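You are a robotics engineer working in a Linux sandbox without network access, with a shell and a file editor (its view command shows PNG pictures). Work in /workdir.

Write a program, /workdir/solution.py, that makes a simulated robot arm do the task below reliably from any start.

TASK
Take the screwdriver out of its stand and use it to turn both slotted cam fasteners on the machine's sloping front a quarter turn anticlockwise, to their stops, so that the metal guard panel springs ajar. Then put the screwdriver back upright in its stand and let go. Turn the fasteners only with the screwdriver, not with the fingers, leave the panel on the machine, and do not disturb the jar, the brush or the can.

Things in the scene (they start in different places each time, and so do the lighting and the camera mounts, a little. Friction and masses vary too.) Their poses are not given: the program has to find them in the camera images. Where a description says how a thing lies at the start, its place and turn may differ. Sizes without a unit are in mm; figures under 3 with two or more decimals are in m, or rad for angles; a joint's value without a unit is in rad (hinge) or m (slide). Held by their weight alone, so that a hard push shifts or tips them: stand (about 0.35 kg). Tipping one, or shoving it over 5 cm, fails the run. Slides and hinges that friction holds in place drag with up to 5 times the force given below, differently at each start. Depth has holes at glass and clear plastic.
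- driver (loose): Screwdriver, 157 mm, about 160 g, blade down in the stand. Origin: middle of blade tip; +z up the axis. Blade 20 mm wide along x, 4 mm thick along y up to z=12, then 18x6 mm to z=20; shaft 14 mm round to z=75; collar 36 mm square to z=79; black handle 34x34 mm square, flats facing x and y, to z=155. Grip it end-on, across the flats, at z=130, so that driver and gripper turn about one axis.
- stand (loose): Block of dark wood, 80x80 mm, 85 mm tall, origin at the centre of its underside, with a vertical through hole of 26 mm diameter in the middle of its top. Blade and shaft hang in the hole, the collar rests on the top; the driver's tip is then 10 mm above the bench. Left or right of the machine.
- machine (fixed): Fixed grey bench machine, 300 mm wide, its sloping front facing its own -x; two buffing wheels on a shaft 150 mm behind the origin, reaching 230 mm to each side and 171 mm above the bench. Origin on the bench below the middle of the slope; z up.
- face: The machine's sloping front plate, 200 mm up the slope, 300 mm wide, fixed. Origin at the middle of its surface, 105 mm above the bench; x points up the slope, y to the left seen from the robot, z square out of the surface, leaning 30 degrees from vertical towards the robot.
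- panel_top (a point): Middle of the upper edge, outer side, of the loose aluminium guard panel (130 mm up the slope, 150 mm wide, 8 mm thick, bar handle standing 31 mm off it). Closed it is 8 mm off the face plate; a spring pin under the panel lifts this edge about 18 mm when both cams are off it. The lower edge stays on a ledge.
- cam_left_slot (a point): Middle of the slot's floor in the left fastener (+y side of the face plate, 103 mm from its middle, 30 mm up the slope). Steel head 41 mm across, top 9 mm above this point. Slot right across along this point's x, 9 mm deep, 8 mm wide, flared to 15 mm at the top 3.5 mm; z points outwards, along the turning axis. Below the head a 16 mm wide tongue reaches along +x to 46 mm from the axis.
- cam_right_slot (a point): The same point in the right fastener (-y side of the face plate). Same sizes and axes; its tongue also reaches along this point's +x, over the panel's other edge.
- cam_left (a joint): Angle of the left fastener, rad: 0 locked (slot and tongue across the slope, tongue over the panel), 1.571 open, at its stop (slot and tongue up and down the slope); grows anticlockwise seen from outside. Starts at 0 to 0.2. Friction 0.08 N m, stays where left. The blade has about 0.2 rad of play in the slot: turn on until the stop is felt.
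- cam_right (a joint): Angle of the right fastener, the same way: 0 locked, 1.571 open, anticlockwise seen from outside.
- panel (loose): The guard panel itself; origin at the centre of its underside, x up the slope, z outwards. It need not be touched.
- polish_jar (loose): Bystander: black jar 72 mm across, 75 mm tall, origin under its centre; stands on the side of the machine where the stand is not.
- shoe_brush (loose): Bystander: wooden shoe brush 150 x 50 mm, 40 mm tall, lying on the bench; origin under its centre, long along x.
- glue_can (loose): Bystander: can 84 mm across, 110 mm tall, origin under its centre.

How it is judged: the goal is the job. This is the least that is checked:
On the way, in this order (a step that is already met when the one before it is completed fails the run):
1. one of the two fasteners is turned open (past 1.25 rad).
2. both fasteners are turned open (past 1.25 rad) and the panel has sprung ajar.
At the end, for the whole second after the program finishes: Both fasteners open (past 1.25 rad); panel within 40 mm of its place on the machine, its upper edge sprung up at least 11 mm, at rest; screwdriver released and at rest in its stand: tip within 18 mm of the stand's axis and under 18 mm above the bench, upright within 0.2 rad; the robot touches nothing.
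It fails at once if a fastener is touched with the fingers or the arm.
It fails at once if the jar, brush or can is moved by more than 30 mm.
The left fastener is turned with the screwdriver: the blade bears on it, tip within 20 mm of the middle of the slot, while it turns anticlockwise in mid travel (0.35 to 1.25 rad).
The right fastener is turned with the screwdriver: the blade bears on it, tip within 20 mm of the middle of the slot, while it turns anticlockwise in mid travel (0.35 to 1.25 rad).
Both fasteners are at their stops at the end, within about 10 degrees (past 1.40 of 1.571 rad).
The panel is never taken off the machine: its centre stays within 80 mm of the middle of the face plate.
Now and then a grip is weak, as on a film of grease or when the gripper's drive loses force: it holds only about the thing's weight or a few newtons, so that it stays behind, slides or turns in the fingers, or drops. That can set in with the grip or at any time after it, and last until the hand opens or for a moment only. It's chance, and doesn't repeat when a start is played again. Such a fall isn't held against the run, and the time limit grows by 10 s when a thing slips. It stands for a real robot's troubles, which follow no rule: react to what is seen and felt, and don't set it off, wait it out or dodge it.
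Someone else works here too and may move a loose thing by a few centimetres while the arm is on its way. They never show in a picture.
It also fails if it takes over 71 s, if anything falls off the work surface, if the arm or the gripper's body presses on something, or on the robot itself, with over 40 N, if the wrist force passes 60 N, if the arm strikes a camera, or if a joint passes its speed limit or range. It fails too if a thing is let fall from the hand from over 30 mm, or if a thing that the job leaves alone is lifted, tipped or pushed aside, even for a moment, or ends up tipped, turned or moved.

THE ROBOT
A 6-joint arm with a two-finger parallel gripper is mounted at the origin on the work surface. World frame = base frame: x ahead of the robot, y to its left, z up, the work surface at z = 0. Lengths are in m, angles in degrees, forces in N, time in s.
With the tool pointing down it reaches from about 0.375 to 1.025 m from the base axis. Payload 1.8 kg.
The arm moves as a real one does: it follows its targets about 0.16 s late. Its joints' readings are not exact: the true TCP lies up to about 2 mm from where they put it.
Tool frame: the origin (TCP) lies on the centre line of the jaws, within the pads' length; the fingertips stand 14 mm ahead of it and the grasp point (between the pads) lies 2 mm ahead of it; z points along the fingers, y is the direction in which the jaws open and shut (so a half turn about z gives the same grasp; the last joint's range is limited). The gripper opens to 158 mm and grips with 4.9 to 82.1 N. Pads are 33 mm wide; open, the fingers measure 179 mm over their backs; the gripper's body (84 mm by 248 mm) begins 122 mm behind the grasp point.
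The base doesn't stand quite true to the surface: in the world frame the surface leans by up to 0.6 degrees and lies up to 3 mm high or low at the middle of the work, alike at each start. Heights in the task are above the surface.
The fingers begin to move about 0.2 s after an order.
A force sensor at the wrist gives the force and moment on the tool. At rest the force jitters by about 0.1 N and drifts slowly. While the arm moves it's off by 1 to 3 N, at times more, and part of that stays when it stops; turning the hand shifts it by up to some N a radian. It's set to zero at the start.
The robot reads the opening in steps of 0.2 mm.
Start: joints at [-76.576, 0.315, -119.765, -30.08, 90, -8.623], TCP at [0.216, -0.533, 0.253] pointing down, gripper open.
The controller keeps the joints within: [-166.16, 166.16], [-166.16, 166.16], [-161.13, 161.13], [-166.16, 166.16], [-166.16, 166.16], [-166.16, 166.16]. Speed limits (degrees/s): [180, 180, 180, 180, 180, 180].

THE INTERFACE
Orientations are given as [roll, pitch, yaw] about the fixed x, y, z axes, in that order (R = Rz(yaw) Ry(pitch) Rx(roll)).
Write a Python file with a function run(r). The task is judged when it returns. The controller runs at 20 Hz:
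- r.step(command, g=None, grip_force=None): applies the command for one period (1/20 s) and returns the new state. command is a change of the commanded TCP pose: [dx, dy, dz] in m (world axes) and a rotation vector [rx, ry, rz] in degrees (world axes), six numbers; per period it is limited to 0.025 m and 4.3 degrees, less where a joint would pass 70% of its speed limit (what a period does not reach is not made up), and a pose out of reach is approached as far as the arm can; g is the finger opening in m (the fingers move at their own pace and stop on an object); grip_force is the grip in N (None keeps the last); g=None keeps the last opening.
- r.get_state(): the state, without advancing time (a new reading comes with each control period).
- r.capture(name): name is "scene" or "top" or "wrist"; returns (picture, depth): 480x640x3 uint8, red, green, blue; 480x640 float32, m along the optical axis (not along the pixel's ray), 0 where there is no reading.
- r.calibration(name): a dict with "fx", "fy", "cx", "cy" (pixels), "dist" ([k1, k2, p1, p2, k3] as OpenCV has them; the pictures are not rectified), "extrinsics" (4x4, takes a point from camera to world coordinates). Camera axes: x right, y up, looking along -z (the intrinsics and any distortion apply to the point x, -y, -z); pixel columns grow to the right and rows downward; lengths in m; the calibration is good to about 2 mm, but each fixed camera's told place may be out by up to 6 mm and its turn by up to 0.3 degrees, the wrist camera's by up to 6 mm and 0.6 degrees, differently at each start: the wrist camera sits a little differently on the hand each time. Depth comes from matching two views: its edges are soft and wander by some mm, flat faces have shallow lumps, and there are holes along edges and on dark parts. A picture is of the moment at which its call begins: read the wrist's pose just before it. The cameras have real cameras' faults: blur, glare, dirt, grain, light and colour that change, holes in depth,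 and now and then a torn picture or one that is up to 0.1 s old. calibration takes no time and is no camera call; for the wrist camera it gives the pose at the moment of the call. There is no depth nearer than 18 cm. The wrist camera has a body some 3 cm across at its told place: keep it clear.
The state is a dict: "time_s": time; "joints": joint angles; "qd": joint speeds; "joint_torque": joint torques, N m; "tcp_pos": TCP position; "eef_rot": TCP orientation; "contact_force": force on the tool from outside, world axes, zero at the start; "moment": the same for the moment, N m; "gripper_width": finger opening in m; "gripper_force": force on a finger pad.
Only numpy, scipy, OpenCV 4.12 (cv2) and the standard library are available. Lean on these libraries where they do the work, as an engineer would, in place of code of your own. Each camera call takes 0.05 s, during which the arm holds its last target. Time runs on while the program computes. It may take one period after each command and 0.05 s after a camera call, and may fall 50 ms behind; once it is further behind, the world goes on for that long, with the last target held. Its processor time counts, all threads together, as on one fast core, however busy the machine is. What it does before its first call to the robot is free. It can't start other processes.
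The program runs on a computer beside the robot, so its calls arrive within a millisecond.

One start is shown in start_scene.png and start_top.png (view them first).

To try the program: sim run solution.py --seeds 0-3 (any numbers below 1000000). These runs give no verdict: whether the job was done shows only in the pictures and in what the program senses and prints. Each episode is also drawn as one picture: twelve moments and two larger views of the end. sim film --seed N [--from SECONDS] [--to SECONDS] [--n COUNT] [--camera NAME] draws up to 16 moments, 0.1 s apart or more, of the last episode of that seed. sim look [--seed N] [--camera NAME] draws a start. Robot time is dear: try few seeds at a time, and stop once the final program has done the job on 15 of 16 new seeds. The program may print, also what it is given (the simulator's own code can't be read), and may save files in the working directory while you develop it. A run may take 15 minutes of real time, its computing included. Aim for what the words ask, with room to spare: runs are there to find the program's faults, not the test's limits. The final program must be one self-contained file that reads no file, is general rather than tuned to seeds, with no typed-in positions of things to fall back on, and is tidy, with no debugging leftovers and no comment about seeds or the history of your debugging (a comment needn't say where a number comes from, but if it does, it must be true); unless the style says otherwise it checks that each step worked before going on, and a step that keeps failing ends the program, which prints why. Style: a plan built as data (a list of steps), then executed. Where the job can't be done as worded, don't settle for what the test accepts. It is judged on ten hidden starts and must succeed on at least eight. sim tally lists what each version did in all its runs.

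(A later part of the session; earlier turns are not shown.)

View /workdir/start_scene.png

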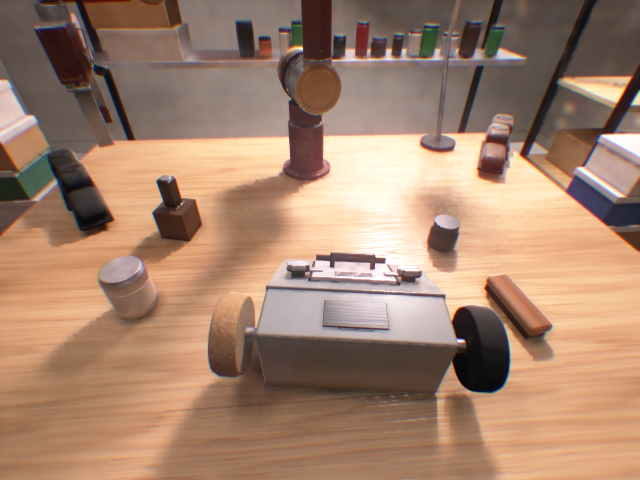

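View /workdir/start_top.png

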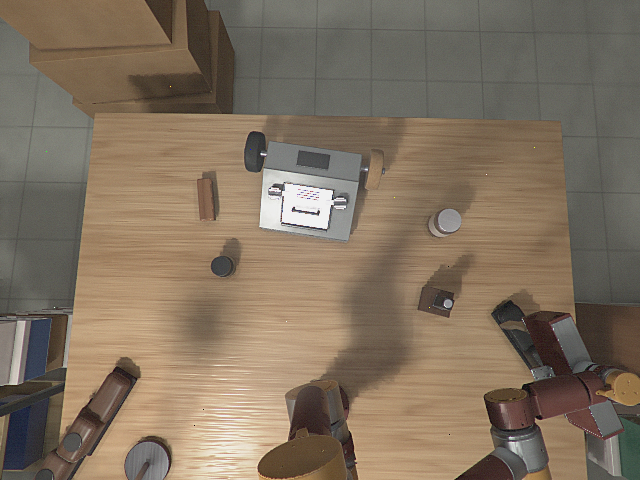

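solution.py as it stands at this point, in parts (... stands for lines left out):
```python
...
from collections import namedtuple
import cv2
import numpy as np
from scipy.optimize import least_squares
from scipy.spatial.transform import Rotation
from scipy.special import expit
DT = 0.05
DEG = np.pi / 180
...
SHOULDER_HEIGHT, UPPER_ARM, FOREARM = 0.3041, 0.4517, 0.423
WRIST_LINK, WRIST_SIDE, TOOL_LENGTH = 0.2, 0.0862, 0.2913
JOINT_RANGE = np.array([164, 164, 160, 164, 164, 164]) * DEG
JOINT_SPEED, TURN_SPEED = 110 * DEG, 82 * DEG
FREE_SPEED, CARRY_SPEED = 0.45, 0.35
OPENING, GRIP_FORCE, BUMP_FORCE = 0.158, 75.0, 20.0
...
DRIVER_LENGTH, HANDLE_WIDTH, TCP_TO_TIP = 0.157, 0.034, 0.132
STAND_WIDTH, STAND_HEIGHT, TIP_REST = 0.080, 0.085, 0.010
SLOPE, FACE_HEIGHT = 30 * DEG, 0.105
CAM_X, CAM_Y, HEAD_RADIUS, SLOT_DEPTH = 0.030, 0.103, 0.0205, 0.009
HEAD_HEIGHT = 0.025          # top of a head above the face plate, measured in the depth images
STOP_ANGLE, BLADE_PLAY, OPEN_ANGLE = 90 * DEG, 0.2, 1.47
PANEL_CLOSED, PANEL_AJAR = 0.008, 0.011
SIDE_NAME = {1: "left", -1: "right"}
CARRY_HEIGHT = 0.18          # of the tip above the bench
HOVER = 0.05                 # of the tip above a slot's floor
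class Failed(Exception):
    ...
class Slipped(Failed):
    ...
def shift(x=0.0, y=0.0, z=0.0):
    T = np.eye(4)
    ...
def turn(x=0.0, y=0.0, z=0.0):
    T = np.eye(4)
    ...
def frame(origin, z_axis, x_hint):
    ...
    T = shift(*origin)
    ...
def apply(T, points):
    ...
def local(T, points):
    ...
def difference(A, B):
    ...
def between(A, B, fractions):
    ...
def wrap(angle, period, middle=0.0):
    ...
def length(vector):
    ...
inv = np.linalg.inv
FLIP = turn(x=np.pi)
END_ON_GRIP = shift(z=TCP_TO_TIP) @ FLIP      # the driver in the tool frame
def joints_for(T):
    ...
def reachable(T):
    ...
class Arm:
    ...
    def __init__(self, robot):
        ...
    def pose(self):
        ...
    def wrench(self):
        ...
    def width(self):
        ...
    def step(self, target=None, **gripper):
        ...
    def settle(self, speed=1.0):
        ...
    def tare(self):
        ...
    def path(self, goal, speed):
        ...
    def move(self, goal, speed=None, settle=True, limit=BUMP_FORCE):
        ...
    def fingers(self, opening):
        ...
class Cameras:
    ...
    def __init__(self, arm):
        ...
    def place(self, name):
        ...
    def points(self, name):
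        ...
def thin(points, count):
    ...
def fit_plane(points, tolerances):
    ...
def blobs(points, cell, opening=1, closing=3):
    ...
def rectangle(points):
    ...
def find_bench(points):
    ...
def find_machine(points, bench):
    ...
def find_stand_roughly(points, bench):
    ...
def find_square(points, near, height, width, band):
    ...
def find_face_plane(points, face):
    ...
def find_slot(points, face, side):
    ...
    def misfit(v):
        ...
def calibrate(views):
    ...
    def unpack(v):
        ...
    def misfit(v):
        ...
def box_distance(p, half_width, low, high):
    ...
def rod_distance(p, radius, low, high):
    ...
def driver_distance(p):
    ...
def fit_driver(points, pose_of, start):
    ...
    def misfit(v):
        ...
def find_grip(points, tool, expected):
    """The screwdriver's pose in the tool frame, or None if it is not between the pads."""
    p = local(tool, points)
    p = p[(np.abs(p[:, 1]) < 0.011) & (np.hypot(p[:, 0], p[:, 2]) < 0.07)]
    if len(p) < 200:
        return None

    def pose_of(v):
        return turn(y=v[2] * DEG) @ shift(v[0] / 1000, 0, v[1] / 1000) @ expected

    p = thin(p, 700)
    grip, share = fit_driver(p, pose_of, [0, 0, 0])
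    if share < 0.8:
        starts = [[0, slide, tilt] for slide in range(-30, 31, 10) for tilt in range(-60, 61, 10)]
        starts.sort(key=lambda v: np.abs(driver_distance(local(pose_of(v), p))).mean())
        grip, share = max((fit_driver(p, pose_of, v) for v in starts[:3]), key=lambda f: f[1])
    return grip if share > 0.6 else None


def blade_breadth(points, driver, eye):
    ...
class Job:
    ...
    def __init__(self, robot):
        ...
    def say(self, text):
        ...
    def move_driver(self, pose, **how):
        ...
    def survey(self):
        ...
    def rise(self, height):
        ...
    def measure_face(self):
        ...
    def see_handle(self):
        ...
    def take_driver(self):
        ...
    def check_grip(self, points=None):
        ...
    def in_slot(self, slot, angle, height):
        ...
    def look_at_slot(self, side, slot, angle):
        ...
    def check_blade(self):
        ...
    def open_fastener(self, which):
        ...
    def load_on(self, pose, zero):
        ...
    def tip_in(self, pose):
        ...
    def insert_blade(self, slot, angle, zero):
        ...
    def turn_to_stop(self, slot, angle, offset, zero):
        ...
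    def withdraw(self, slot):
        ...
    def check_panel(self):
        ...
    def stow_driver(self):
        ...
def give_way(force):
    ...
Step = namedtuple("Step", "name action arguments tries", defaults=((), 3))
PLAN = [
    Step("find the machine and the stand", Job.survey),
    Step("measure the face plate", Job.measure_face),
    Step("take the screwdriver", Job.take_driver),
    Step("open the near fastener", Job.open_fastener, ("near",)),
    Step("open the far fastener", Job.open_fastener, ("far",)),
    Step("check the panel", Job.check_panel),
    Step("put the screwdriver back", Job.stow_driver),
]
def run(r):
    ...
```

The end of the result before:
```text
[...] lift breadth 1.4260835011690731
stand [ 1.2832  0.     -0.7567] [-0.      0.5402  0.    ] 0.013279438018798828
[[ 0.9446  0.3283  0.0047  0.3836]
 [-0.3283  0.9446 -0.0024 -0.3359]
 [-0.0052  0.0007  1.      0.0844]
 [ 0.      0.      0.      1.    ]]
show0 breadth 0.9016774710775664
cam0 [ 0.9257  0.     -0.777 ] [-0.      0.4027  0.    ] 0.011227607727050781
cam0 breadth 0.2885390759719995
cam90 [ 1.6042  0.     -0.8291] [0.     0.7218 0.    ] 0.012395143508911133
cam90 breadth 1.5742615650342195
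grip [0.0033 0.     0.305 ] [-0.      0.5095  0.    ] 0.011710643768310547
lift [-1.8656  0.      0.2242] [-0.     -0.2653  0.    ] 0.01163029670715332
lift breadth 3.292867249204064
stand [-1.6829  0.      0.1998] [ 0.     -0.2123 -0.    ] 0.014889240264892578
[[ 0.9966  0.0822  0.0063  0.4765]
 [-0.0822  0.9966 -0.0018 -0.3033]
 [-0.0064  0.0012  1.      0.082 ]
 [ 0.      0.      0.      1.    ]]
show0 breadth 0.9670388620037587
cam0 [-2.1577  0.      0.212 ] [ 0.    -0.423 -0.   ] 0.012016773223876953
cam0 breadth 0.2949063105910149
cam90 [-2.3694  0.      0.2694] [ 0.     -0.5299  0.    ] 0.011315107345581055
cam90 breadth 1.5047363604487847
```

```bash
cd /workdir; sed -i 's/np.hypot(p\[:, 0\], p\[:, 2\]) < 0.07)/np.hypot(p[:, 0], p[:, 2]) < 0.052)/' solution.py
cat > rec.py <<'E'

_run=run
import pickle,traceback
class Rec:
    def __init__(s,r): s.r=r; s.log=[]; s.shots=[]; s.notes=[]
    def get_state(s): return s.r.get_state()
    def calibration(s,n): return s.r.calibration(n)
    def step(s,c,**k):
        st=s.r.step(c,**k); s.log.append((c,st,k)); return st
    def capture(s,n):
        st=s.r.get_state();c=s.r.calibration(n);im,dp=s.r.capture(n);s.shots.append((st['time_s'],n,im,dp,c,st));return im,dp
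def run(r):
    R=Rec(r); np.set_printoptions(precision=2,suppress=True)
    key='%05d'%(abs(r.calibration('top')['extrinsics'][0][3])*1e7%1e5); print('key',key)
    lo=Job.load_on
    def load_on(self,pose,zero):
        f,m=lo(self,pose,zero); D=inv(pose)@self.arm.pose@self.grip; C=inv(pose)@self.arm.target@self.grip
        R.notes.append((self.arm.state['time_s'],*f,m,*(D[:3,3]*1e3),np.arctan2(D[1,0],D[0,0])/DEG,*(C[:3,3]*1e3),np.arctan2(C[1,0],C[0,0])/DEG,self.arm.width*1e3,self.arm.state['gripper_force'])); return f,m
    Job.load_on=load_on
    cg=Job.check_grip; G=[]
    def check_grip(self,*a,**k):
        try: return cg(self,*a,**k)
        finally:
            if self.grip is not None:
                m,s=difference(END_ON_GRIP,self.grip); G.append('%.1fs(%.1f %.1f %.1f°)'%(self.arm.state['time_s'],m[0]*1e3,m[2]*1e3,s[1]/DEG))
    Job.check_grip=check_grip
    try: _run(R)
    except Exception: traceback.print_exc(); print(traceback.format_exc())
    finally:
        print('grips',*G); q=np.array([s['joints'] for _,s,_ in R.log]); print('q',q.min(0).round(),q.max(0).round())
        pickle.dump((R.shots,R.log,R.notes),open('data/r_%s.pkl'%key,'wb'))
E
cat > go.sh <<'E'
cat solution.py rec.py > dev.py; sim run dev.py --seeds $1
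E
sh go.sh 0-1
```

```text
seed 0: ran (38.03 s, 0.13 s of it while the program computed)
  peaks (forces smoothed over 0.04 s; joint_speed as a share of its limit): {'wrist_N': 12.4, 'joint_speed': 0.42}
  printed:
    key 65945
      0.0 s  find the machine and the stand
      0.1 s  measure the face plate
      4.3 s  take the screwdriver
     10.2 s  open the near fastener
     19.4 s  the left fastener is at 1.57 rad
     19.4 s  open the far fastener
     28.6 s  the right fastener is at 1.58 rad
     28.6 s  check the panel
     28.6 s  the panel has sprung up by 18 mm near its upper edge
     28.6 s  put the screwdriver back
     36.7 s  done
    grips 8.5s(0.6 -0.8 0.6°) 9.5s(0.0 -0.8 0.3°) 11.8s(0.4 -0.8 0.5°) 19.4s(0.1 -0.8 0.4°) 21.2s(0.0 -0.8 0.3°) 28.6s(0.2 -0.9 0.4°) 31.1s(-0.1 -0.9 0.3°)
    q [ -77.  -24. -153.  -86.   82.  -33.] [  28.   15. -109.  -21.  101.   99.]
seed 1: ran (39.13 s, 0.12 s of it while the program computed)
  peaks (forces smoothed over 0.04 s; joint_speed as a share of its limit): {'wrist_N': 9.55, 'joint_speed': 0.55}
  printed:
    key 91790
      0.0 s  find the machine and the stand
      0.1 s  measure the face plate
      4.5 s  take the screwdriver
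     10.1 s  open the near fastener
     11.8 s  failed: the tip has moved by 6 mm in the hand
     11.8 s  open the near fastener
     20.1 s  the left fastener is at 1.58 rad
     20.1 s  open the far fastener
     29.8 s  the right fastener is at 1.57 rad
     29.8 s  check the panel
     29.9 s  the panel has sprung up by 18 mm near its upper edge
     29.9 s  put the screwdriver back
     37.8 s  done
    grips 8.5s(0.9 -0.3 0.5°) 9.4s(1.0 -0.3 0.5°) 11.8s(1.7 5.5 0.7°) 12.4s(1.9 5.5 0.8°) 20.1s(1.9 5.5 0.8°) 21.9s(2.4 5.5 1.0°) 29.8s(1.9 5.5 0.8°) 32.1s(1.7 5.5 0.7°)
    q [ -77.  -29. -150.  -85.   87.  -44.] [  31.    7. -119.  -17.  105.   89.]
seed 0 drawn, picture: /workdir/pics/film_14_0.png
seed 1 drawn, picture: /workdir/pics/film_14_1.png
2 run
```

```bash
cd /workdir; cat > n.py <<'E'
import pickle,sys,numpy as np
S,L,N=pickle.load(open('data/r_%s.pkl'%sys.argv[1],'rb'));a,b=map(float,sys.argv[2:4]);k=int(sys.argv[4]) if len(sys.argv)>4 else 1
print('t fx fy fz m | x y z ang | cx cy cz cang | w gf')
for n in [n for n in N if a<=n[0]<=b][::k]: print('%.2f  %5.1f %5.1f %5.1f %6.3f | %5.1f %5.1f %5.1f %6.1f | %5.1f %5.1f %5.1f %6.1f | %.1f %.0f'%n)
E
cat > l.py <<'E'
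import pickle,sys,numpy as np
np.set_printoptions(precision=2,suppress=True,linewidth=200)
S,L,N=pickle.load(open('data/r_%s.pkl'%sys.argv[1],'rb'));a,b=map(float,sys.argv[2:4]);k=int(sys.argv[4]) if len(sys.argv)>4 else 1
for c,s,kk in [l for l in L if a<=l[1]['time_s']<=b][::k]: print('%.2f'%s['time_s'],(s['tcp_pos']*1e3).round(),s['contact_force'],s['moment'],'%.1f %.1f'%(s['gripper_width']*1e3,s['gripper_force']),kk or '')
E
python3 n.py 65945 10 19; python3 n.py 65945 30 40 2; python3 l.py 91790 9.3 12 2
```

View /workdir/pics/film_14_1.png

```text
t fx fy fz m | x y z ang | cx cy cz cang | w gf
13.18    0.0   0.1  -0.1  0.008 |  -1.1   0.4  13.3 -169.2 |   0.0  -0.0  14.0 -169.1 | 33.8 75
13.23    0.0   0.0  -0.2 -0.002 |  -1.1   0.4  13.3 -169.2 |   0.0  -0.0  13.2 -169.1 | 33.8 75
13.28   -0.2   0.4  -0.0 -0.024 |  -1.1   0.2  13.3 -169.2 |   0.0   0.0  12.4 -169.1 | 33.8 75
13.33    0.1  -0.1   0.2  0.005 |  -1.0  -0.0  13.1 -169.2 |  -0.0   0.0  11.6 -169.1 | 33.8 75
13.38   -0.1   0.0  -0.1 -0.000 |  -1.2   0.1  12.4 -169.2 |  -0.0  -0.0  10.8 -169.1 | 33.8 75
13.43    0.1   0.4   0.5 -0.010 |  -1.3   0.6  11.5 -169.2 |   0.0  -0.0  10.0 -169.1 | 33.8 75
13.48    0.4   0.7   0.2 -0.016 |  -1.1   0.8  10.6 -169.2 |   0.0  -0.0   9.2 -169.1 | 33.8 75
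13.53    0.6   0.6  -0.1 -0.009 |  -1.2   0.9   9.8 -169.2 |   0.0  -0.0   8.4 -169.1 | 33.8 75
13.58   -0.0   0.2  -0.1  0.010 |  -1.3   1.0   8.9 -169.2 |  -0.0   0.0   7.6 -169.1 | 33.8 75
13.63    0.0   0.6  -0.2  0.008 |  -1.3   1.2   8.0 -169.2 |   0.0  -0.0   6.8 -169.1 | 33.8 75
13.68    0.1  -0.2  -0.2 -0.011 |  -1.3   1.3   7.2 -169.2 |   0.0  -0.0   6.0 -169.1 | 33.8 75
13.73    0.1   0.3   0.2  0.006 |  -1.3   1.4   6.3 -169.2 |   0.0  -0.0   5.2 -169.1 | 33.8 75
13.78   -0.1  -0.4   1.0 -0.015 |  -1.2   1.2   5.7 -169.2 |  -0.0   0.0   4.4 -169.1 | 33.8 75
13.83   -0.2  -0.6   0.8 -0.017 |  -1.2   0.7   5.1 -169.2 |   0.0  -0.0   3.6 -169.1 | 33.8 75
13.88   -0.2  -0.8   0.2  0.002 |  -1.2   0.8   4.3 -169.2 |   0.0  -0.0   2.8 -169.1 | 33.8 75
13.93    0.1  -1.2   0.6 -0.006 |  -1.2   0.8   3.6 -169.2 |  -0.0   0.0   2.4 -169.1 | 33.8 75
13.98    0.3  -1.8   1.1  0.001 |  -1.2   0.8   2.8 -169.2 |  -0.0   0.0   2.0 -169.1 | 33.8 75
14.03    0.6  -1.8   0.6 -0.023 |  -1.2   0.8   2.2 -169.2 |   0.0  -0.0   1.6 -169.1 | 33.8 75
14.08    0.7  -2.3   0.9 -0.013 |  -1.2   0.8   1.7 -169.2 |  -0.0  -0.0   1.2 -169.1 | 33.8 75
14.13    0.6  -2.3   0.4 -0.005 |  -1.2   0.8   1.2 -169.2 |   0.0  -0.0   0.8 -169.1 | 33.8 75
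14.18    0.7  -2.5   0.7 -0.009 |  -1.2   0.8   0.8 -169.2 |   0.0  -0.0   0.4 -169.1 | 33.8 75
14.23    0.5  -2.1   0.5 -0.007 |  -1.2   0.8   0.4 -169.2 |   0.0  -0.0  -0.0 -169.1 | 33.8 75
14.28    0.5  -2.3   0.4  0.005 |  -1.2   0.8  -0.1 -169.2 |   0.0  -0.0  -0.4 -169.1 | 33.8 75
14.33   -0.1   0.5   7.8 -0.001 |  -1.1   0.6  -0.2 -169.2 |   0.0  -0.1  -0.8 -169.1 | 33.8 75
14.33   -0.1   0.5   7.8 -0.001 |  -1.1   0.6  -0.2 -169.2 |   0.0  -0.1  -0.8 -169.1 | 33.8 75
14.38   -1.0   2.9  14.5 -0.010 |  -1.1   0.5  -0.3 -169.2 |   0.0  -0.1   0.9 -168.8 | 33.8 75
14.43   -0.7   2.9  13.9 -0.009 |  -1.0   0.2  -0.3 -169.1 |   0.0  -0.0   1.2 -168.2 | 33.8 75
14.48   -0.4   2.0  12.8 -0.023 |  -1.0   0.2  -0.3 -168.9 |  -0.0   0.0   1.6 -167.3 | 33.8 75
14.53   -0.1   1.0  11.1 -0.026 |  -1.0   0.0  -0.3 -168.5 |  -0.0   0.0   1.9 -166.1 | 33.8 75
14.58   -0.1   0.8   9.6 -0.028 |  -0.9  -0.0  -0.3 -167.8 |  -0.0   0.0   2.2 -164.6 | 33.8 75
14.63   -0.3  -0.1   6.7 -0.022 |  -0.9  -0.0  -0.2 -166.9 |  -0.0   0.0   2.4 -162.8 | 33.8 75
14.68    0.2  -0.4   3.8 -0.038 |  -1.0   0.2  -0.2 -165.7 |  -0.0   0.0   2.6 -160.7 | 33.8 75
14.73    0.3  -2.2   0.1 -0.038 |  -0.9   0.1  -0.1 -164.2 |  -0.0   0.0   2.6 -158.3 | 33.8 75
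14.78    0.9  -3.2   0.2 -0.047 |  -0.9  -0.1   0.1 -162.4 |  -0.0  -0.0   2.6 -155.8 | 33.8 75
14.83    1.0  -1.6  -0.6 -0.039 |  -0.8  -0.5   0.3 -160.3 |   0.0  -0.0   2.6 -153.3 | 33.8 75
14.88   -0.2  -2.3  -1.3 -0.074 |  -0.7  -0.8   0.4 -158.1 |   0.0  -0.0   2.6 -150.8 | 33.8 75
14.93    0.7  -3.0  -0.8 -0.088 |  -0.5  -1.1   0.6 -155.8 |   0.0  -0.0   2.6 -148.3 | 33.8 75
14.98    1.4  -2.1  -0.6 -0.320 |  -0.4  -1.1   0.6 -153.5 |   0.0  -0.1   2.6 -145.8 | 33.8 75
15.03    1.0  -2.8  -0.6 -0.349 |  -0.3  -1.1   0.6 -151.0 |   0.0  -0.1   2.6 -143.3 | 33.8 75
15.08    2.1  -2.3   0.1 -0.341 |  -0.3  -1.1   0.6 -148.6 |   0.0  -0.1   2.6 -140.8 | 33.8 75
15.13    1.7  -1.2   0.5 -0.346 |  -0.2  -1.1   0.6 -146.1 |   0.1  -0.1   2.6 -138.3 | 33.8 75
15.18    2.4  -2.5  -0.0 -0.340 |  -0.1  -1.2   0.6 -143.6 |   0.1  -0.1   2.6 -135.8 | 33.8 75
15.23    2.1  -2.4  -0.4 -0.334 |  -0.0  -1.2   0.6 -141.1 |   0.1  -0.2   2.6 -133.3 | 33.8 75
15.28    2.0  -2.2   0.5 -0.329 |   0.0  -1.2   0.6 -138.6 |   0.1  -0.2   2.6 -130.8 | 33.8 75
15.33    1.7  -0.8   0.4 -0.331 |   0.1  -1.2   0.6 -136.1 |   0.1  -0.2   2.6 -128.3 | 33.8 75
15.38    0.8  -2.5   1.4 -0.342 |   0.1  -1.2   0.6 -133.6 |   0.1  -0.2   2.6 -125.8 | 33.8 75
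15.43    1.4  -2.1   1.3 -0.339 |   0.2  -1.2   0.6 -131.1 |   0.1  -0.2   2.6 -123.3 | 33.8 75
15.48    1.3  -1.7   2.8 -0.332 |   0.2  -1.2   0.5 -128.6 |   0.1  -0.3   2.6 -120.8 | 33.8 75
15.53    1.0  -1.0   2.4 -0.333 |   0.3  -1.2   0.5 -126.2 |   0.1  -0.3   2.7 -118.3 | 33.8 75
15.58    0.2  -1.4   2.7 -0.339 |   0.4  -1.3   0.5 -123.7 |   0.1  -0.3   2.7 -115.8 | 33.8 75
15.63    1.1  -1.7   2.7 -0.328 |   0.4  -1.2   0.5 -121.2 |   0.1  -0.3   2.7 -113.3 | 33.8 75
15.68    1.3  -1.4   2.1 -0.341 |   0.5  -1.2   0.5 -118.7 |   0.1  -0.3   2.7 -110.8 | 33.8 75
15.73    2.1  -2.3   2.9 -0.350 |   0.5  -1.2   0.5 -116.2 |   0.1  -0.3   2.7 -108.3 | 33.8 75
15.78    2.5  -1.4   2.9 -0.359 |   0.6  -1.2   0.5 -113.7 |   0.2  -0.3   2.7 -105.8 | 33.8 75
15.83    2.5  -1.3   3.1 -0.340 |   0.6  -1.2   0.5 -111.2 |   0.2  -0.3   2.8 -103.3 | 33.8 75
15.88    2.3  -1.1   3.0 -0.342 |   0.7  -1.2   0.5 -108.7 |   0.2  -0.3   2.8 -100.8 | 33.8 75
15.93    1.9  -0.2   3.2 -0.310 |   0.7  -1.2   0.5 -106.2 |   0.2  -0.3   2.8  -98.3 | 33.8 75
15.98    2.0  -0.6   3.9 -0.310 |   0.7  -1.2   0.5 -103.8 |   0.2  -0.3   2.9  -95.8 | 33.8 75
16.03    2.1  -1.2   3.7 -0.312 |   0.8  -1.2   0.5 -101.3 |   0.2  -0.3   2.9  -93.3 | 33.8 75
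16.08    2.2  -1.2   2.9 -0.318 |   0.8  -1.1   0.5  -98.8 |   0.2  -0.3   3.0  -91.1 | 33.8 75
16.13    2.5  -0.3   2.7 -0.321 |   0.8  -1.1   0.5  -96.3 |   0.3  -0.3   3.0  -89.2 | 33.8 75
16.18    2.2  -0.4   4.0 -0.318 |   0.9  -1.1   0.5  -94.1 |   0.3  -0.3   3.0  -87.6 | 33.7 75
16.23    2.3   0.2   2.8 -0.311 |   0.9  -1.0   0.5  -92.0 |   0.3  -0.3   3.1  -86.3 | 33.7 75
16.28    2.1  -0.3   3.2 -0.299 |   0.9  -1.0   0.5  -90.2 |   0.3  -0.3   3.1  -85.1 | 33.7 75
16.33    2.8  -0.4   3.2 -0.317 |   1.0  -1.0   0.5  -88.6 |   0.3  -0.3   3.1  -84.1 | 33.7 75
16.38    2.1   0.5   3.6 -0.316 |   1.0  -1.0   0.5  -87.2 |   0.3  -0.3   3.2  -83.3 | 33.7 75
16.43    1.8   0.5   3.5 -0.310 |   1.0  -0.9   0.5  -86.0 |   0.3  -0.3   3.2  -82.6 | 33.7 75
16.48    3.1  -0.2   2.5 -0.311 |   1.0  -0.9   0.5  -85.0 |   0.3  -0.3   3.3  -82.0 | 33.7 75
16.53    3.6  -0.1   3.4 -0.314 |   1.0  -0.9   0.5  -84.1 |   0.4  -0.3   3.3  -81.4 | 33.7 75
16.58    3.9  -0.9   0.3 -0.309 |   1.0  -0.7   0.5  -83.3 |   0.4  -0.3   3.3  -80.8 | 33.7 75
16.63    4.8  -2.8  -3.7 -0.320 |   0.9  -0.5   0.6  -82.5 |   0.5  -0.3   3.3  -80.2 | 33.7 75
16.68    4.7  -2.6  -4.3 -0.308 |   0.9  -0.4   0.7  -81.8 |   0.6  -0.4   3.3  -79.6 | 33.7 75
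16.73    5.0  -2.9  -5.1 -0.308 |   1.0  -0.2   0.8  -81.2 |   0.6  -0.5   3.3  -79.0 | 33.7 75
16.78    4.3  -2.8  -5.1 -0.311 |   1.0  -0.2   0.8  -80.5 |   0.7  -0.5   3.3  -78.4 | 33.7 75
16.83    4.4  -3.0  -5.4 -0.305 |   1.0  -0.2   0.8  -79.9 |   0.8  -0.6   3.3  -77.8 | 33.7 75
16.88    4.0  -3.5  -5.6 -0.333 |   1.0  -0.2   0.8  -79.3 |   0.9  -0.6   3.3  -77.2 | 33.7 75
16.93    3.6  -3.3  -5.9 -0.328 |   1.0  -0.2   0.8  -78.7 |   1.0  -0.7   3.3  -76.6 | 33.7 75
16.98    3.9  -3.0  -5.4 -0.322 |   1.0  -0.2   0.8  -78.1 |   1.0  -0.7   3.3  -76.0 | 33.7 75
17.03    3.5  -2.8  -4.7 -0.320 |   1.0  -0.2   0.8  -77.5 |   1.1  -0.8   3.3  -75.4 | 33.7 75
17.08    3.4  -3.1  -4.9 -0.329 |   1.0  -0.2   0.8  -76.9 |   1.2  -0.8   3.3  -74.8 | 33.7 75
17.13    3.9  -2.8  -4.6 -0.312 |   1.0  -0.2   0.8  -76.3 |   1.2  -0.9   3.3  -74.2 | 33.7 75
17.18    3.8  -2.0  -5.1 -0.313 |   1.1  -0.2   0.8  -75.7 |   1.3  -0.9   3.3  -73.6 | 33.7 75
17.23    3.3  -2.4  -5.5 -0.325 |   1.1  -0.2   0.8  -75.1 |   1.4  -1.0   3.3  -73.0 | 33.7 75
17.28    3.6  -2.0  -5.2 -0.306 |   1.1  -0.2   0.8  -74.5 |   1.4  -1.0   3.3  -72.4 | 33.7 75
17.33    3.5  -2.0  -5.6 -0.321 |   1.1  -0.2   0.8  -73.9 |   1.5  -1.0   3.3  -71.8 | 33.7 75
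17.38    3.1  -1.8  -5.8 -0.379 |   1.1  -0.2   0.8  -73.3 |   1.5  -1.1   3.3  -71.2 | 33.7 75
17.43    3.1  -1.4  -5.7 -0.432 |   1.1  -0.1   0.8  -72.8 |   1.6  -1.1   3.3  -70.6 | 33.7 75
17.48    3.6  -1.8  -5.9 -0.507 |   1.1  -0.1   0.8  -72.2 |   1.6  -1.1   3.3  -70.0 | 33.7 75
17.53    3.7  -1.2  -6.1 -0.597 |   1.1  -0.1   0.8  -71.6 |   1.6  -1.1   3.3  -69.4 | 33.7 75
17.58    3.5  -1.3  -5.4 -0.653 |   1.1  -0.1   0.8  -71.1 |   1.7  -1.2   3.3  -68.8 | 33.7 75
t fx fy fz m | x y z ang | cx cy cz cang | w gf
32.23    0.1  -0.1  -0.1  0.012 |  -0.5  -0.6   7.1   -0.0 |   0.0  -0.0   8.0    0.0 | 33.8 75
32.33   -0.1  -0.2  -0.3  0.015 |  -0.4  -0.9   7.0   -0.1 |   0.0   0.0   6.4   -0.0 | 33.8 75
32.43   -0.1  -0.2   0.3  0.011 |   0.7  -0.5   6.9   -0.1 |   0.0   0.0   4.8   -0.0 | 33.8 75
32.53    0.0   0.1  -0.2  0.000 |   1.6  -0.2   6.1   -0.1 |   0.0   0.0   3.2   -0.0 | 33.8 75
32.63    0.4  -0.5   0.2  0.003 |   2.7   0.3   5.5   -0.1 |   0.0  -0.0   1.6   -0.0 | 33.8 75
32.73    0.6   0.0   0.6  0.010 |   3.0   0.2   4.1   -0.1 |   0.0   0.0   0.0   -0.0 | 33.8 75
32.83    0.1  -0.5  -0.1 -0.001 |   1.3  -0.6   0.8   -0.1 |   0.0   0.0  -1.6   -0.0 | 33.8 75
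32.93    0.1  -0.5  -0.1 -0.003 |   0.7  -0.9  -1.3   -0.1 |   0.0  -0.0  -3.2   -0.0 | 33.8 75
33.03    0.0  -0.1   0.1  0.001 |   0.7  -0.9  -3.0   -0.1 |   0.0  -0.0  -4.8   -0.0 | 33.8 75
33.13    0.6   0.1  -0.3  0.000 |   0.5  -1.0  -4.8   -0.1 |   0.0  -0.0  -6.4   -0.0 | 33.8 75
33.23    0.7   0.0   0.1  0.009 |   0.3  -1.1  -6.5   -0.1 |   0.0   0.0  -8.0   -0.0 | 33.8 75
33.33    0.3  -0.3   0.7  0.001 |   0.6  -1.0  -8.2   -0.1 |   0.0  -0.0 -14.0   -0.0 | 33.8 75
33.43    0.1  -0.0   1.6  0.008 |   1.1  -0.7 -11.9   -0.1 |   0.0  -0.0 -20.0   -0.0 | 33.8 75
33.53   -0.3  -0.7   0.7 -0.003 |   0.1  -1.3 -18.4   -0.1 |   0.0  -0.0 -26.0   -0.0 | 33.8 75
33.63    1.1  -0.0   0.1  0.004 |  -0.0  -1.4 -24.6   -0.1 |   0.0  -0.0 -32.0   -0.0 | 33.8 75
33.73    0.1   0.0  -0.1  0.006 |   0.3  -1.2 -30.3   -0.1 |   0.0  -0.0 -38.0   -0.0 | 33.8 75
33.83    1.3  -0.3   0.1 -0.013 |   0.3  -1.3 -36.3   -0.1 |   0.0  -0.0 -44.0   -0.0 | 33.8 75
33.93    0.7  -0.6   0.6  0.006 |   0.3  -1.3 -42.2   -0.1 |   0.0  -0.0 -50.0   -0.0 | 33.8 75
34.03    0.2  -0.7   1.2  0.007 |   0.4  -1.3 -48.2   -0.1 |   0.0  -0.0 -56.0   -0.0 | 33.8 75
34.13   -0.1  -0.6   0.1  0.016 |   0.4  -1.3 -54.1   -0.1 |   0.0   0.0 -62.0   -0.0 | 33.8 75
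34.23    0.1  -0.8  -0.1  0.017 |   0.5  -1.3 -60.1   -0.1 |   0.0   0.0 -68.0   -0.0 | 33.8 75
34.33    0.5   0.3  -0.9  0.010 |   0.3  -1.5 -66.1   -0.1 |   0.0   0.0 -69.6   -0.0 | 33.8 75
34.43   -0.5  -0.1  -0.6  0.013 |  -0.3  -1.8 -69.9   -0.1 |   0.0  -0.0 -71.2   -0.0 | 33.8 75
34.53   -0.1   0.2   0.4  0.024 |   0.7  -1.3 -71.1   -0.1 |   0.0  -0.0 -72.8   -0.0 | 33.8 75
34.63   -0.0   0.1   0.1 -0.009 |   0.8  -1.2 -72.5   -0.1 |   0.0   0.0 -74.4   -0.0 | 33.8 75
34.73    0.4  -0.2   0.4  0.016 |   0.6  -1.4 -74.4   -0.1 |   0.0  -0.0 -76.0   -0.0 | 33.8 75
9.32 [427. 329. 193.] [-0.15  0.54 -2.04] [ 0.03 -0.04  0.02] 33.8 74.9 
9.43 [427. 329. 194.] [-0.04  0.6  -2.36] [ 0.01 -0.01 -0.  ] 33.8 74.9 
9.57 [428. 329. 195.] [ 0.3   1.1  -2.07] [ 0.05 -0.04  0.02] 33.8 74.9 
9.68 [427. 328. 198.] [ 0.53 -0.09 -4.43] [ 0.   -0.    0.01] 33.8 74.9 
9.78 [427. 328. 211.] [-0.04 -0.31 -2.58] [ 0.03 -0.02 -0.01] 33.8 74.9 
9.88 [428. 328. 233.] [ 0.88 -0.42 -2.52] [ 0.02 -0.    0.03] 33.8 74.9 
9.97 [429. 329. 263.] [-0.47  0.75 -2.44] [ 0.02 -0.02  0.  ] 33.8 74.9 
10.07 [430. 330. 291.] [1.69 0.63 0.45] [ 0.05 -0.03  0.  ] 34.0 16.8 
10.18 [430. 329. 307.] [-0.03  1.17  0.26] [-0.    0.05 -0.01] 33.7 75.0 
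10.28 [430. 329. 315.] [0.66 0.33 0.18] [ 0.13 -0.05  0.01] 33.7 75.0 
10.38 [431. 325. 315.] [ 0.69  1.06 -1.46] [0.09 0.04 0.02] 33.7 75.0 
10.47 [435. 318. 314.] [ 1.21  0.55 -2.05] [0.06 0.1  0.04] 33.7 75.0 
10.57 [442. 307. 312.] [ 0.05  1.25 -3.11] [-0.05  0.18  0.02] 33.7 75.0 
10.68 [450. 294. 309.] [-1.17 -0.77 -1.67] [-0.18  0.3  -0.  ] 33.8 75.0 
10.78 [458. 281. 307.] [-1.65  2.23 -2.07] [-0.25  0.44 -0.  ] 33.8 75.0 
10.88 [466. 268. 304.] [-1.29 -0.16 -0.94] [-0.31  0.59 -0.02] 33.8 75.0 
10.97 [474. 255. 302.] [ 1.16 -0.29 -1.6 ] [-0.27  0.73  0.02] 33.8 75.0 
11.07 [483. 242. 303.] [-2.6   0.68  1.57] [-0.18  0.81  0.03] 33.8 75.0 
11.18 [490. 230. 300.] [-1.29 -1.09 -2.  ] [-0.36  1.03 -0.04] 33.8 75.0 
11.28 [495. 221. 298.] [ 0.12  0.7  -2.17] [-0.32  1.1  -0.05] 33.8 75.0 
11.38 [498. 217. 297.] [-0.04 -0.12 -1.8 ] [-0.29  1.14 -0.02] 33.8 75.0 
11.47 [499. 215. 297.] [-0.18 -0.28 -2.34] [-0.22  1.14 -0.01] 33.8 75.0 
11.57 [499. 214. 297.] [-0.54  0.02 -1.87] [-0.2   1.16  0.  ] 33.8 75.0 
11.68 [499. 214. 295.] [-0.52 -0.45 -2.26] [-0.2   1.19 -0.01] 33.8 75.0 
11.78 [499. 214. 295.] [-0.27  0.13 -2.08] [-0.18  1.16 -0.01] 33.8 75.0 
11.93 [499. 214. 294.] [-0.26 -0.04 -1.82] [-0.19  1.15 -0.01] 33.8 75.0
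```

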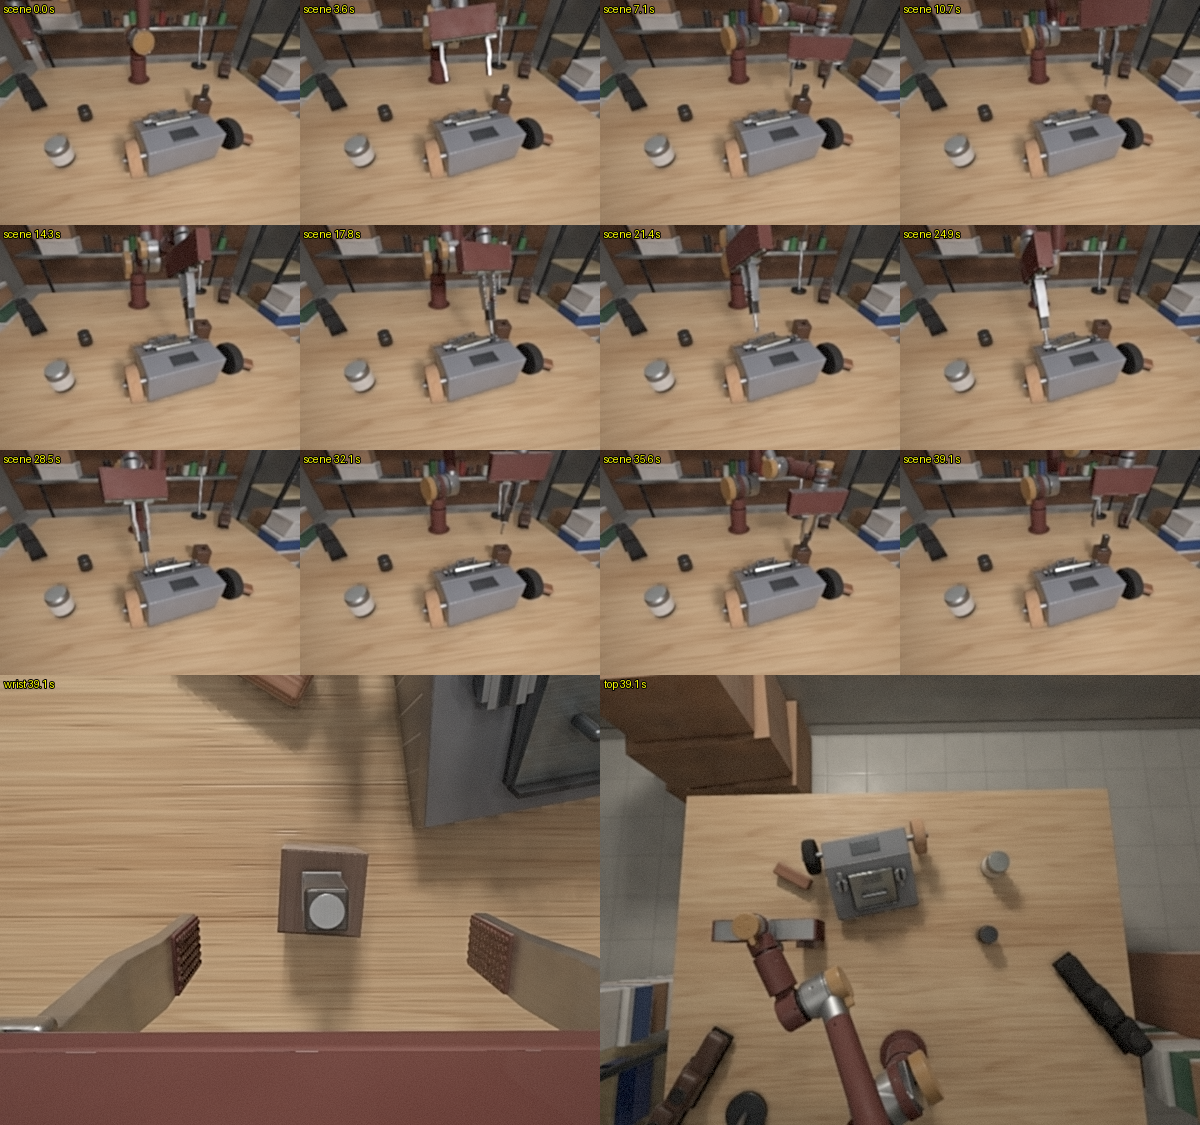

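```bash
cd /workdir; python3 l.py 91790 9.9 10.3; python3 - <<'E'
s=open('rec.py').read()
s=s.replace("        pickle.dump(","""        w=[(round(s['time_s'],2),round(s['gripper_force'],1),round(s['gripper_width']*1e3,1)) for i,(_,s,_) in enumerate(R.log) if i>3 and s['gripper_force']<60 and s['gripper_width']<.05 and R.log[i-3][1]['gripper_width']<.036 and not any(l[2] for l in R.log[max(0,i-9):i])]
        print('weak',len(w),w[:12])
        pickle.dump(""")
open('rec.py','w').write(s)
E
sh go.sh 2-9 | grep -v -e 'find the mach' -e 'measure the face' -e 'check the panel' -e printed
```

```text
9.93 [428. 328. 247.] [-0.74  0.34 -4.19] [-0.01  0.04  0.01] 33.8 74.9 
9.97 [429. 329. 263.] [-0.47  0.75 -2.44] [ 0.02 -0.02  0.  ] 33.8 74.9 
10.03 [430. 329. 278.] [ 1.02  0.24 -0.59] [ 0.06 -0.01  0.03] 34.0 22.5 
10.07 [430. 330. 291.] [1.69 0.63 0.45] [ 0.05 -0.03  0.  ] 34.0 16.8 
10.12 [430. 330. 300.] [1.02 0.   1.06] [-0.01  0.01  0.01] 33.8 75.3 
10.18 [430. 329. 307.] [-0.03  1.17  0.26] [-0.    0.05 -0.01] 33.7 75.0 
10.22 [430. 329. 312.] [0.44 0.63 0.44] [0.08 0.05 0.  ] 33.7 75.0 
10.28 [430. 329. 315.] [0.66 0.33 0.18] [ 0.13 -0.05  0.01] 33.7 75.0 
seed 2: ran (38.32 s, 0.12 s of it while the program computed)
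  peaks (forces smoothed over 0.04 s; joint_speed as a share of its limit): {'wrist_N': 7.62, 'joint_speed': 0.59}
    key 06312
      4.4 s  take the screwdriver
     10.1 s  open the near fastener
     19.6 s  the right fastener is at 1.59 rad
     19.6 s  open the far fastener
     29.0 s  the left fastener is at 1.59 rad
     29.0 s  the panel has sprung up by 19 mm near its upper edge
     29.0 s  put the screwdriver back
     37.0 s  done
    grips 8.4s(0.5 -0.3 0.4°) 9.4s(0.4 -0.4 0.3°) 11.9s(0.4 -0.3 0.4°) 19.6s(0.0 -0.3 0.2°) 21.5s(0.3 -0.3 0.3°) 29.0s(0.8 -0.4 0.6°) 31.3s(-0.2 -0.3 0.1°)
    q [ -77.  -28. -154.  -86.   82.  -46.] [   7.    3. -120.  -18.  101.   99.]
    weak 0 []
seed 3: ran (38.58 s, 0.12 s of it while the program computed)
  peaks (forces smoothed over 0.04 s; joint_speed as a share of its limit): {'wrist_N': 8.16, 'joint_speed': 0.53}
    key 36646
      4.3 s  take the screwdriver
     10.0 s  open the near fastener
     19.2 s  the left fastener is at 1.57 rad
     19.2 s  open the far fastener
     29.0 s  the right fastener is at 1.55 rad
     29.1 s  the panel has sprung up by 18 mm near its upper edge
     29.1 s  put the screwdriver back
     37.2 s  done
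    grips 8.3s(-0.7 1.2 0.3°) 9.3s(-0.3 1.2 0.4°) 11.7s(-0.7 1.1 0.2°) 19.2s(-1.3 1.1 -0.0°) 21.0s(-0.7 1.1 0.3°) 29.0s(-0.4 1.2 0.4°) 31.5s(-0.9 1.2 0.1°)
    q [ -77.  -37. -159.  -83.   86.  -53.] [  32.   11. -113.  -19.  109.   87.]
    weak 0 []
seed 4: ran (39.62 s, 0.12 s of it while the program computed)
  peaks (forces smoothed over 0.04 s; joint_speed as a share of its limit): {'wrist_N': 8.2, 'joint_speed': 0.59}
    key 02496
      2.4 s  failed: the left fastener is not in view
      5.0 s  take the screwdriver
     10.5 s  open the near fastener
     20.3 s  the right fastener is at 1.57 rad
     20.3 s  open the far fastener
     29.9 s  the left fastener is at 1.58 rad
     29.9 s  the panel has sprung up by 18 mm near its upper edge
     29.9 s  put the screwdriver back
     38.3 s  done
    grips 8.8s(2.1 0.2 0.4°) 9.8s(1.7 0.2 0.3°) 12.6s(1.9 0.1 0.4°) 20.3s(2.1 0.1 0.4°) 22.3s(1.4 0.2 0.2°) 29.9s(1.8 0.1 0.3°) 32.5s(1.6 0.2 0.2°)
    q [ -77.  -31. -156.  -87.   77.  -46.] [  18.   12. -114.  -21.  102.  109.]
    weak 0 []
seed 5: ran (39.58 s, 0.12 s of it while the program computed)
  peaks (forces smoothed over 0.04 s; joint_speed as a share of its limit): {'wrist_N': 8.61, 'joint_speed': 0.6}
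    key 90939
      2.3 s  failed: the left fastener is not in view
      2.8 s  failed: the left fastener is not in view
      5.1 s  take the screwdriver
     11.1 s  open the near fastener
     20.4 s  the right fastener is at 1.57 rad
     20.4 s  open the far fastener
     29.9 s  the left fastener is at 1.56 rad
     30.0 s  the panel has sprung up by 19 mm near its upper edge
     30.0 s  put the screwdriver back
     38.2 s  done
    grips 9.4s(1.3 -0.3 0.6°) 10.4s(1.4 -0.4 0.7°) 12.8s(1.8 -0.4 0.8°) 20.4s(1.0 -0.4 0.5°) 22.3s(1.1 -0.3 0.5°) 29.9s(0.7 -0.3 0.4°) 32.5s(1.2 -0.3 0.6°)
    q [ -77.  -36. -155.  -87.   83.  -56.] [  11.    4. -120.  -18.  103.   99.]
    weak 0 []
seed 6: ran (38.36 s, 0.06 s of it while the program computed)
  peaks (forces smoothed over 0.04 s; joint_speed as a share of its limit): {'wrist_N': 10.09, 'joint_speed': 0.45}
    key 62705
      4.5 s  take the screwdriver
      9.9 s  open the near fastener
     19.5 s  the left fastener is at 1.59 rad
     19.5 s  open the far fastener
     29.0 s  the right fastener is at 1.59 rad
     29.1 s  the panel has sprung up by 18 mm near its upper edge
     29.1 s  put the screwdriver back
     37.0 s  done
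    grips 8.3s(0.1 -0.4 0.6°) 9.2s(0.1 -0.3 0.5°) 12.0s(0.0 -0.3 0.5°) 19.5s(0.5 -0.3 0.7°) 21.4s(0.1 -0.4 0.5°) 29.0s(0.4 -0.3 0.7°) 31.3s(0.2 -0.3 0.6°)
    q [ -77.  -29. -153.  -85.   82.  -34.] [  30.    8. -116.  -19.  102.   99.]
    weak 0 []
seed 7: ran (38.5 s, 0.05 s of it while the program computed)
  peaks (forces smoothed over 0.04 s; joint_speed as a share of its limit): {'wrist_N': 10.41, 'joint_speed': 0.61}
    key 59067
      4.2 s  take the screwdriver
      9.8 s  open the near fastener
     19.6 s  the right fastener is at 1.56 rad
     19.6 s  open the far fastener
     28.9 s  the left fastener is at 1.55 rad
     28.9 s  the panel has sprung up by 18 mm near its upper edge
     28.9 s  put the screwdriver back
     37.1 s  done
    grips 8.1s(1.1 -0.4 0.2°) 9.1s(0.9 -0.5 0.1°) 11.9s(1.1 -0.4 0.2°) 19.6s(1.5 -0.5 0.4°) 21.5s(1.4 -0.4 0.3°) 28.9s(1.4 -0.4 0.3°) 31.4s(1.6 -0.5 0.4°)
    q [ -77.  -31. -151.  -85.   82.  -51.] [  10.    4. -120.  -16.  104.   98.]
    weak 0 []
seed 8: ran (38.52 s, 0.07 s of it while the program computed)
  peaks (forces smoothed over 0.04 s; joint_speed as a share of its limit): {'wrist_N': 8.12, 'joint_speed': 0.51}
    key 11139
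      4.4 s  take the screwdriver
      9.9 s  open the near fastener
     19.5 s  the left fastener is at 1.59 rad
     19.5 s  open the far fastener
     29.1 s  the right fastener is at 1.61 rad
     29.1 s  the panel has sprung up by 18 mm near its upper edge
     29.1 s  put the screwdriver back
     37.2 s  done
    grips 8.2s(-0.3 0.0 0.2°) 9.2s(0.3 0.1 0.4°) 11.7s(-0.3 0.0 0.2°) 19.5s(0.3 0.0 0.5°) 21.3s(0.4 -0.0 0.6°) 29.1s(0.2 -0.0 0.5°) 31.5s(-0.0 -0.0 0.4°)
    q [ -77.  -33. -153.  -86.   85.  -43.] [  39.    3. -120.  -17.  104.   92.]
    weak 0 []
seed 9: ran (38.38 s, 0.12 s of it while the program computed)
  peaks (forces smoothed over 0.04 s; joint_speed as a share of its limit): {'wrist_N': 9.15, 'joint_speed': 0.53}
    key 95650
      4.2 s  take the screwdriver
     10.1 s  open the near fastener
     19.4 s  the left fastener is at 1.58 rad
     19.4 s  open the far fastener
     28.8 s  the right fastener is at 1.57 rad
     28.8 s  the panel has sprung up by 18 mm near its upper edge
     28.8 s  put the screwdriver back
     37.0 s  done
    grips 8.4s(1.8 -0.1 0.6°) 9.4s(2.1 -0.2 0.8°) 11.7s(1.9 -0.1 0.6°) 19.4s(2.0 -0.2 0.7°) 21.2s(1.8 -0.2 0.6°) 28.8s(1.7 -0.2 0.6°) 31.3s(2.1 -0.2 0.7°)
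    q [ -77.  -30. -156.  -82.   88.  -60.] [  26.    7. -118.  -18.  112.   70.]
    weak 0 []
seed 2 drawn, picture: /workdir/pics/film_22_2.png
seed 3 drawn, picture: /workdir/pics/film_22_3.png
seed 4 drawn, picture: /workdir/pics/film_22_4.png
seed 5 drawn, picture: /workdir/pics/film_22_5.png
seed 6 drawn, picture: /workdir/pics/film_22_6.png
seed 7 drawn, picture: /workdir/pics/film_22_7.png
seed 8 drawn, picture: /workdir/pics/film_22_8.png
seed 9 drawn, picture: /workdir/pics/film_22_9.png
8 run
```

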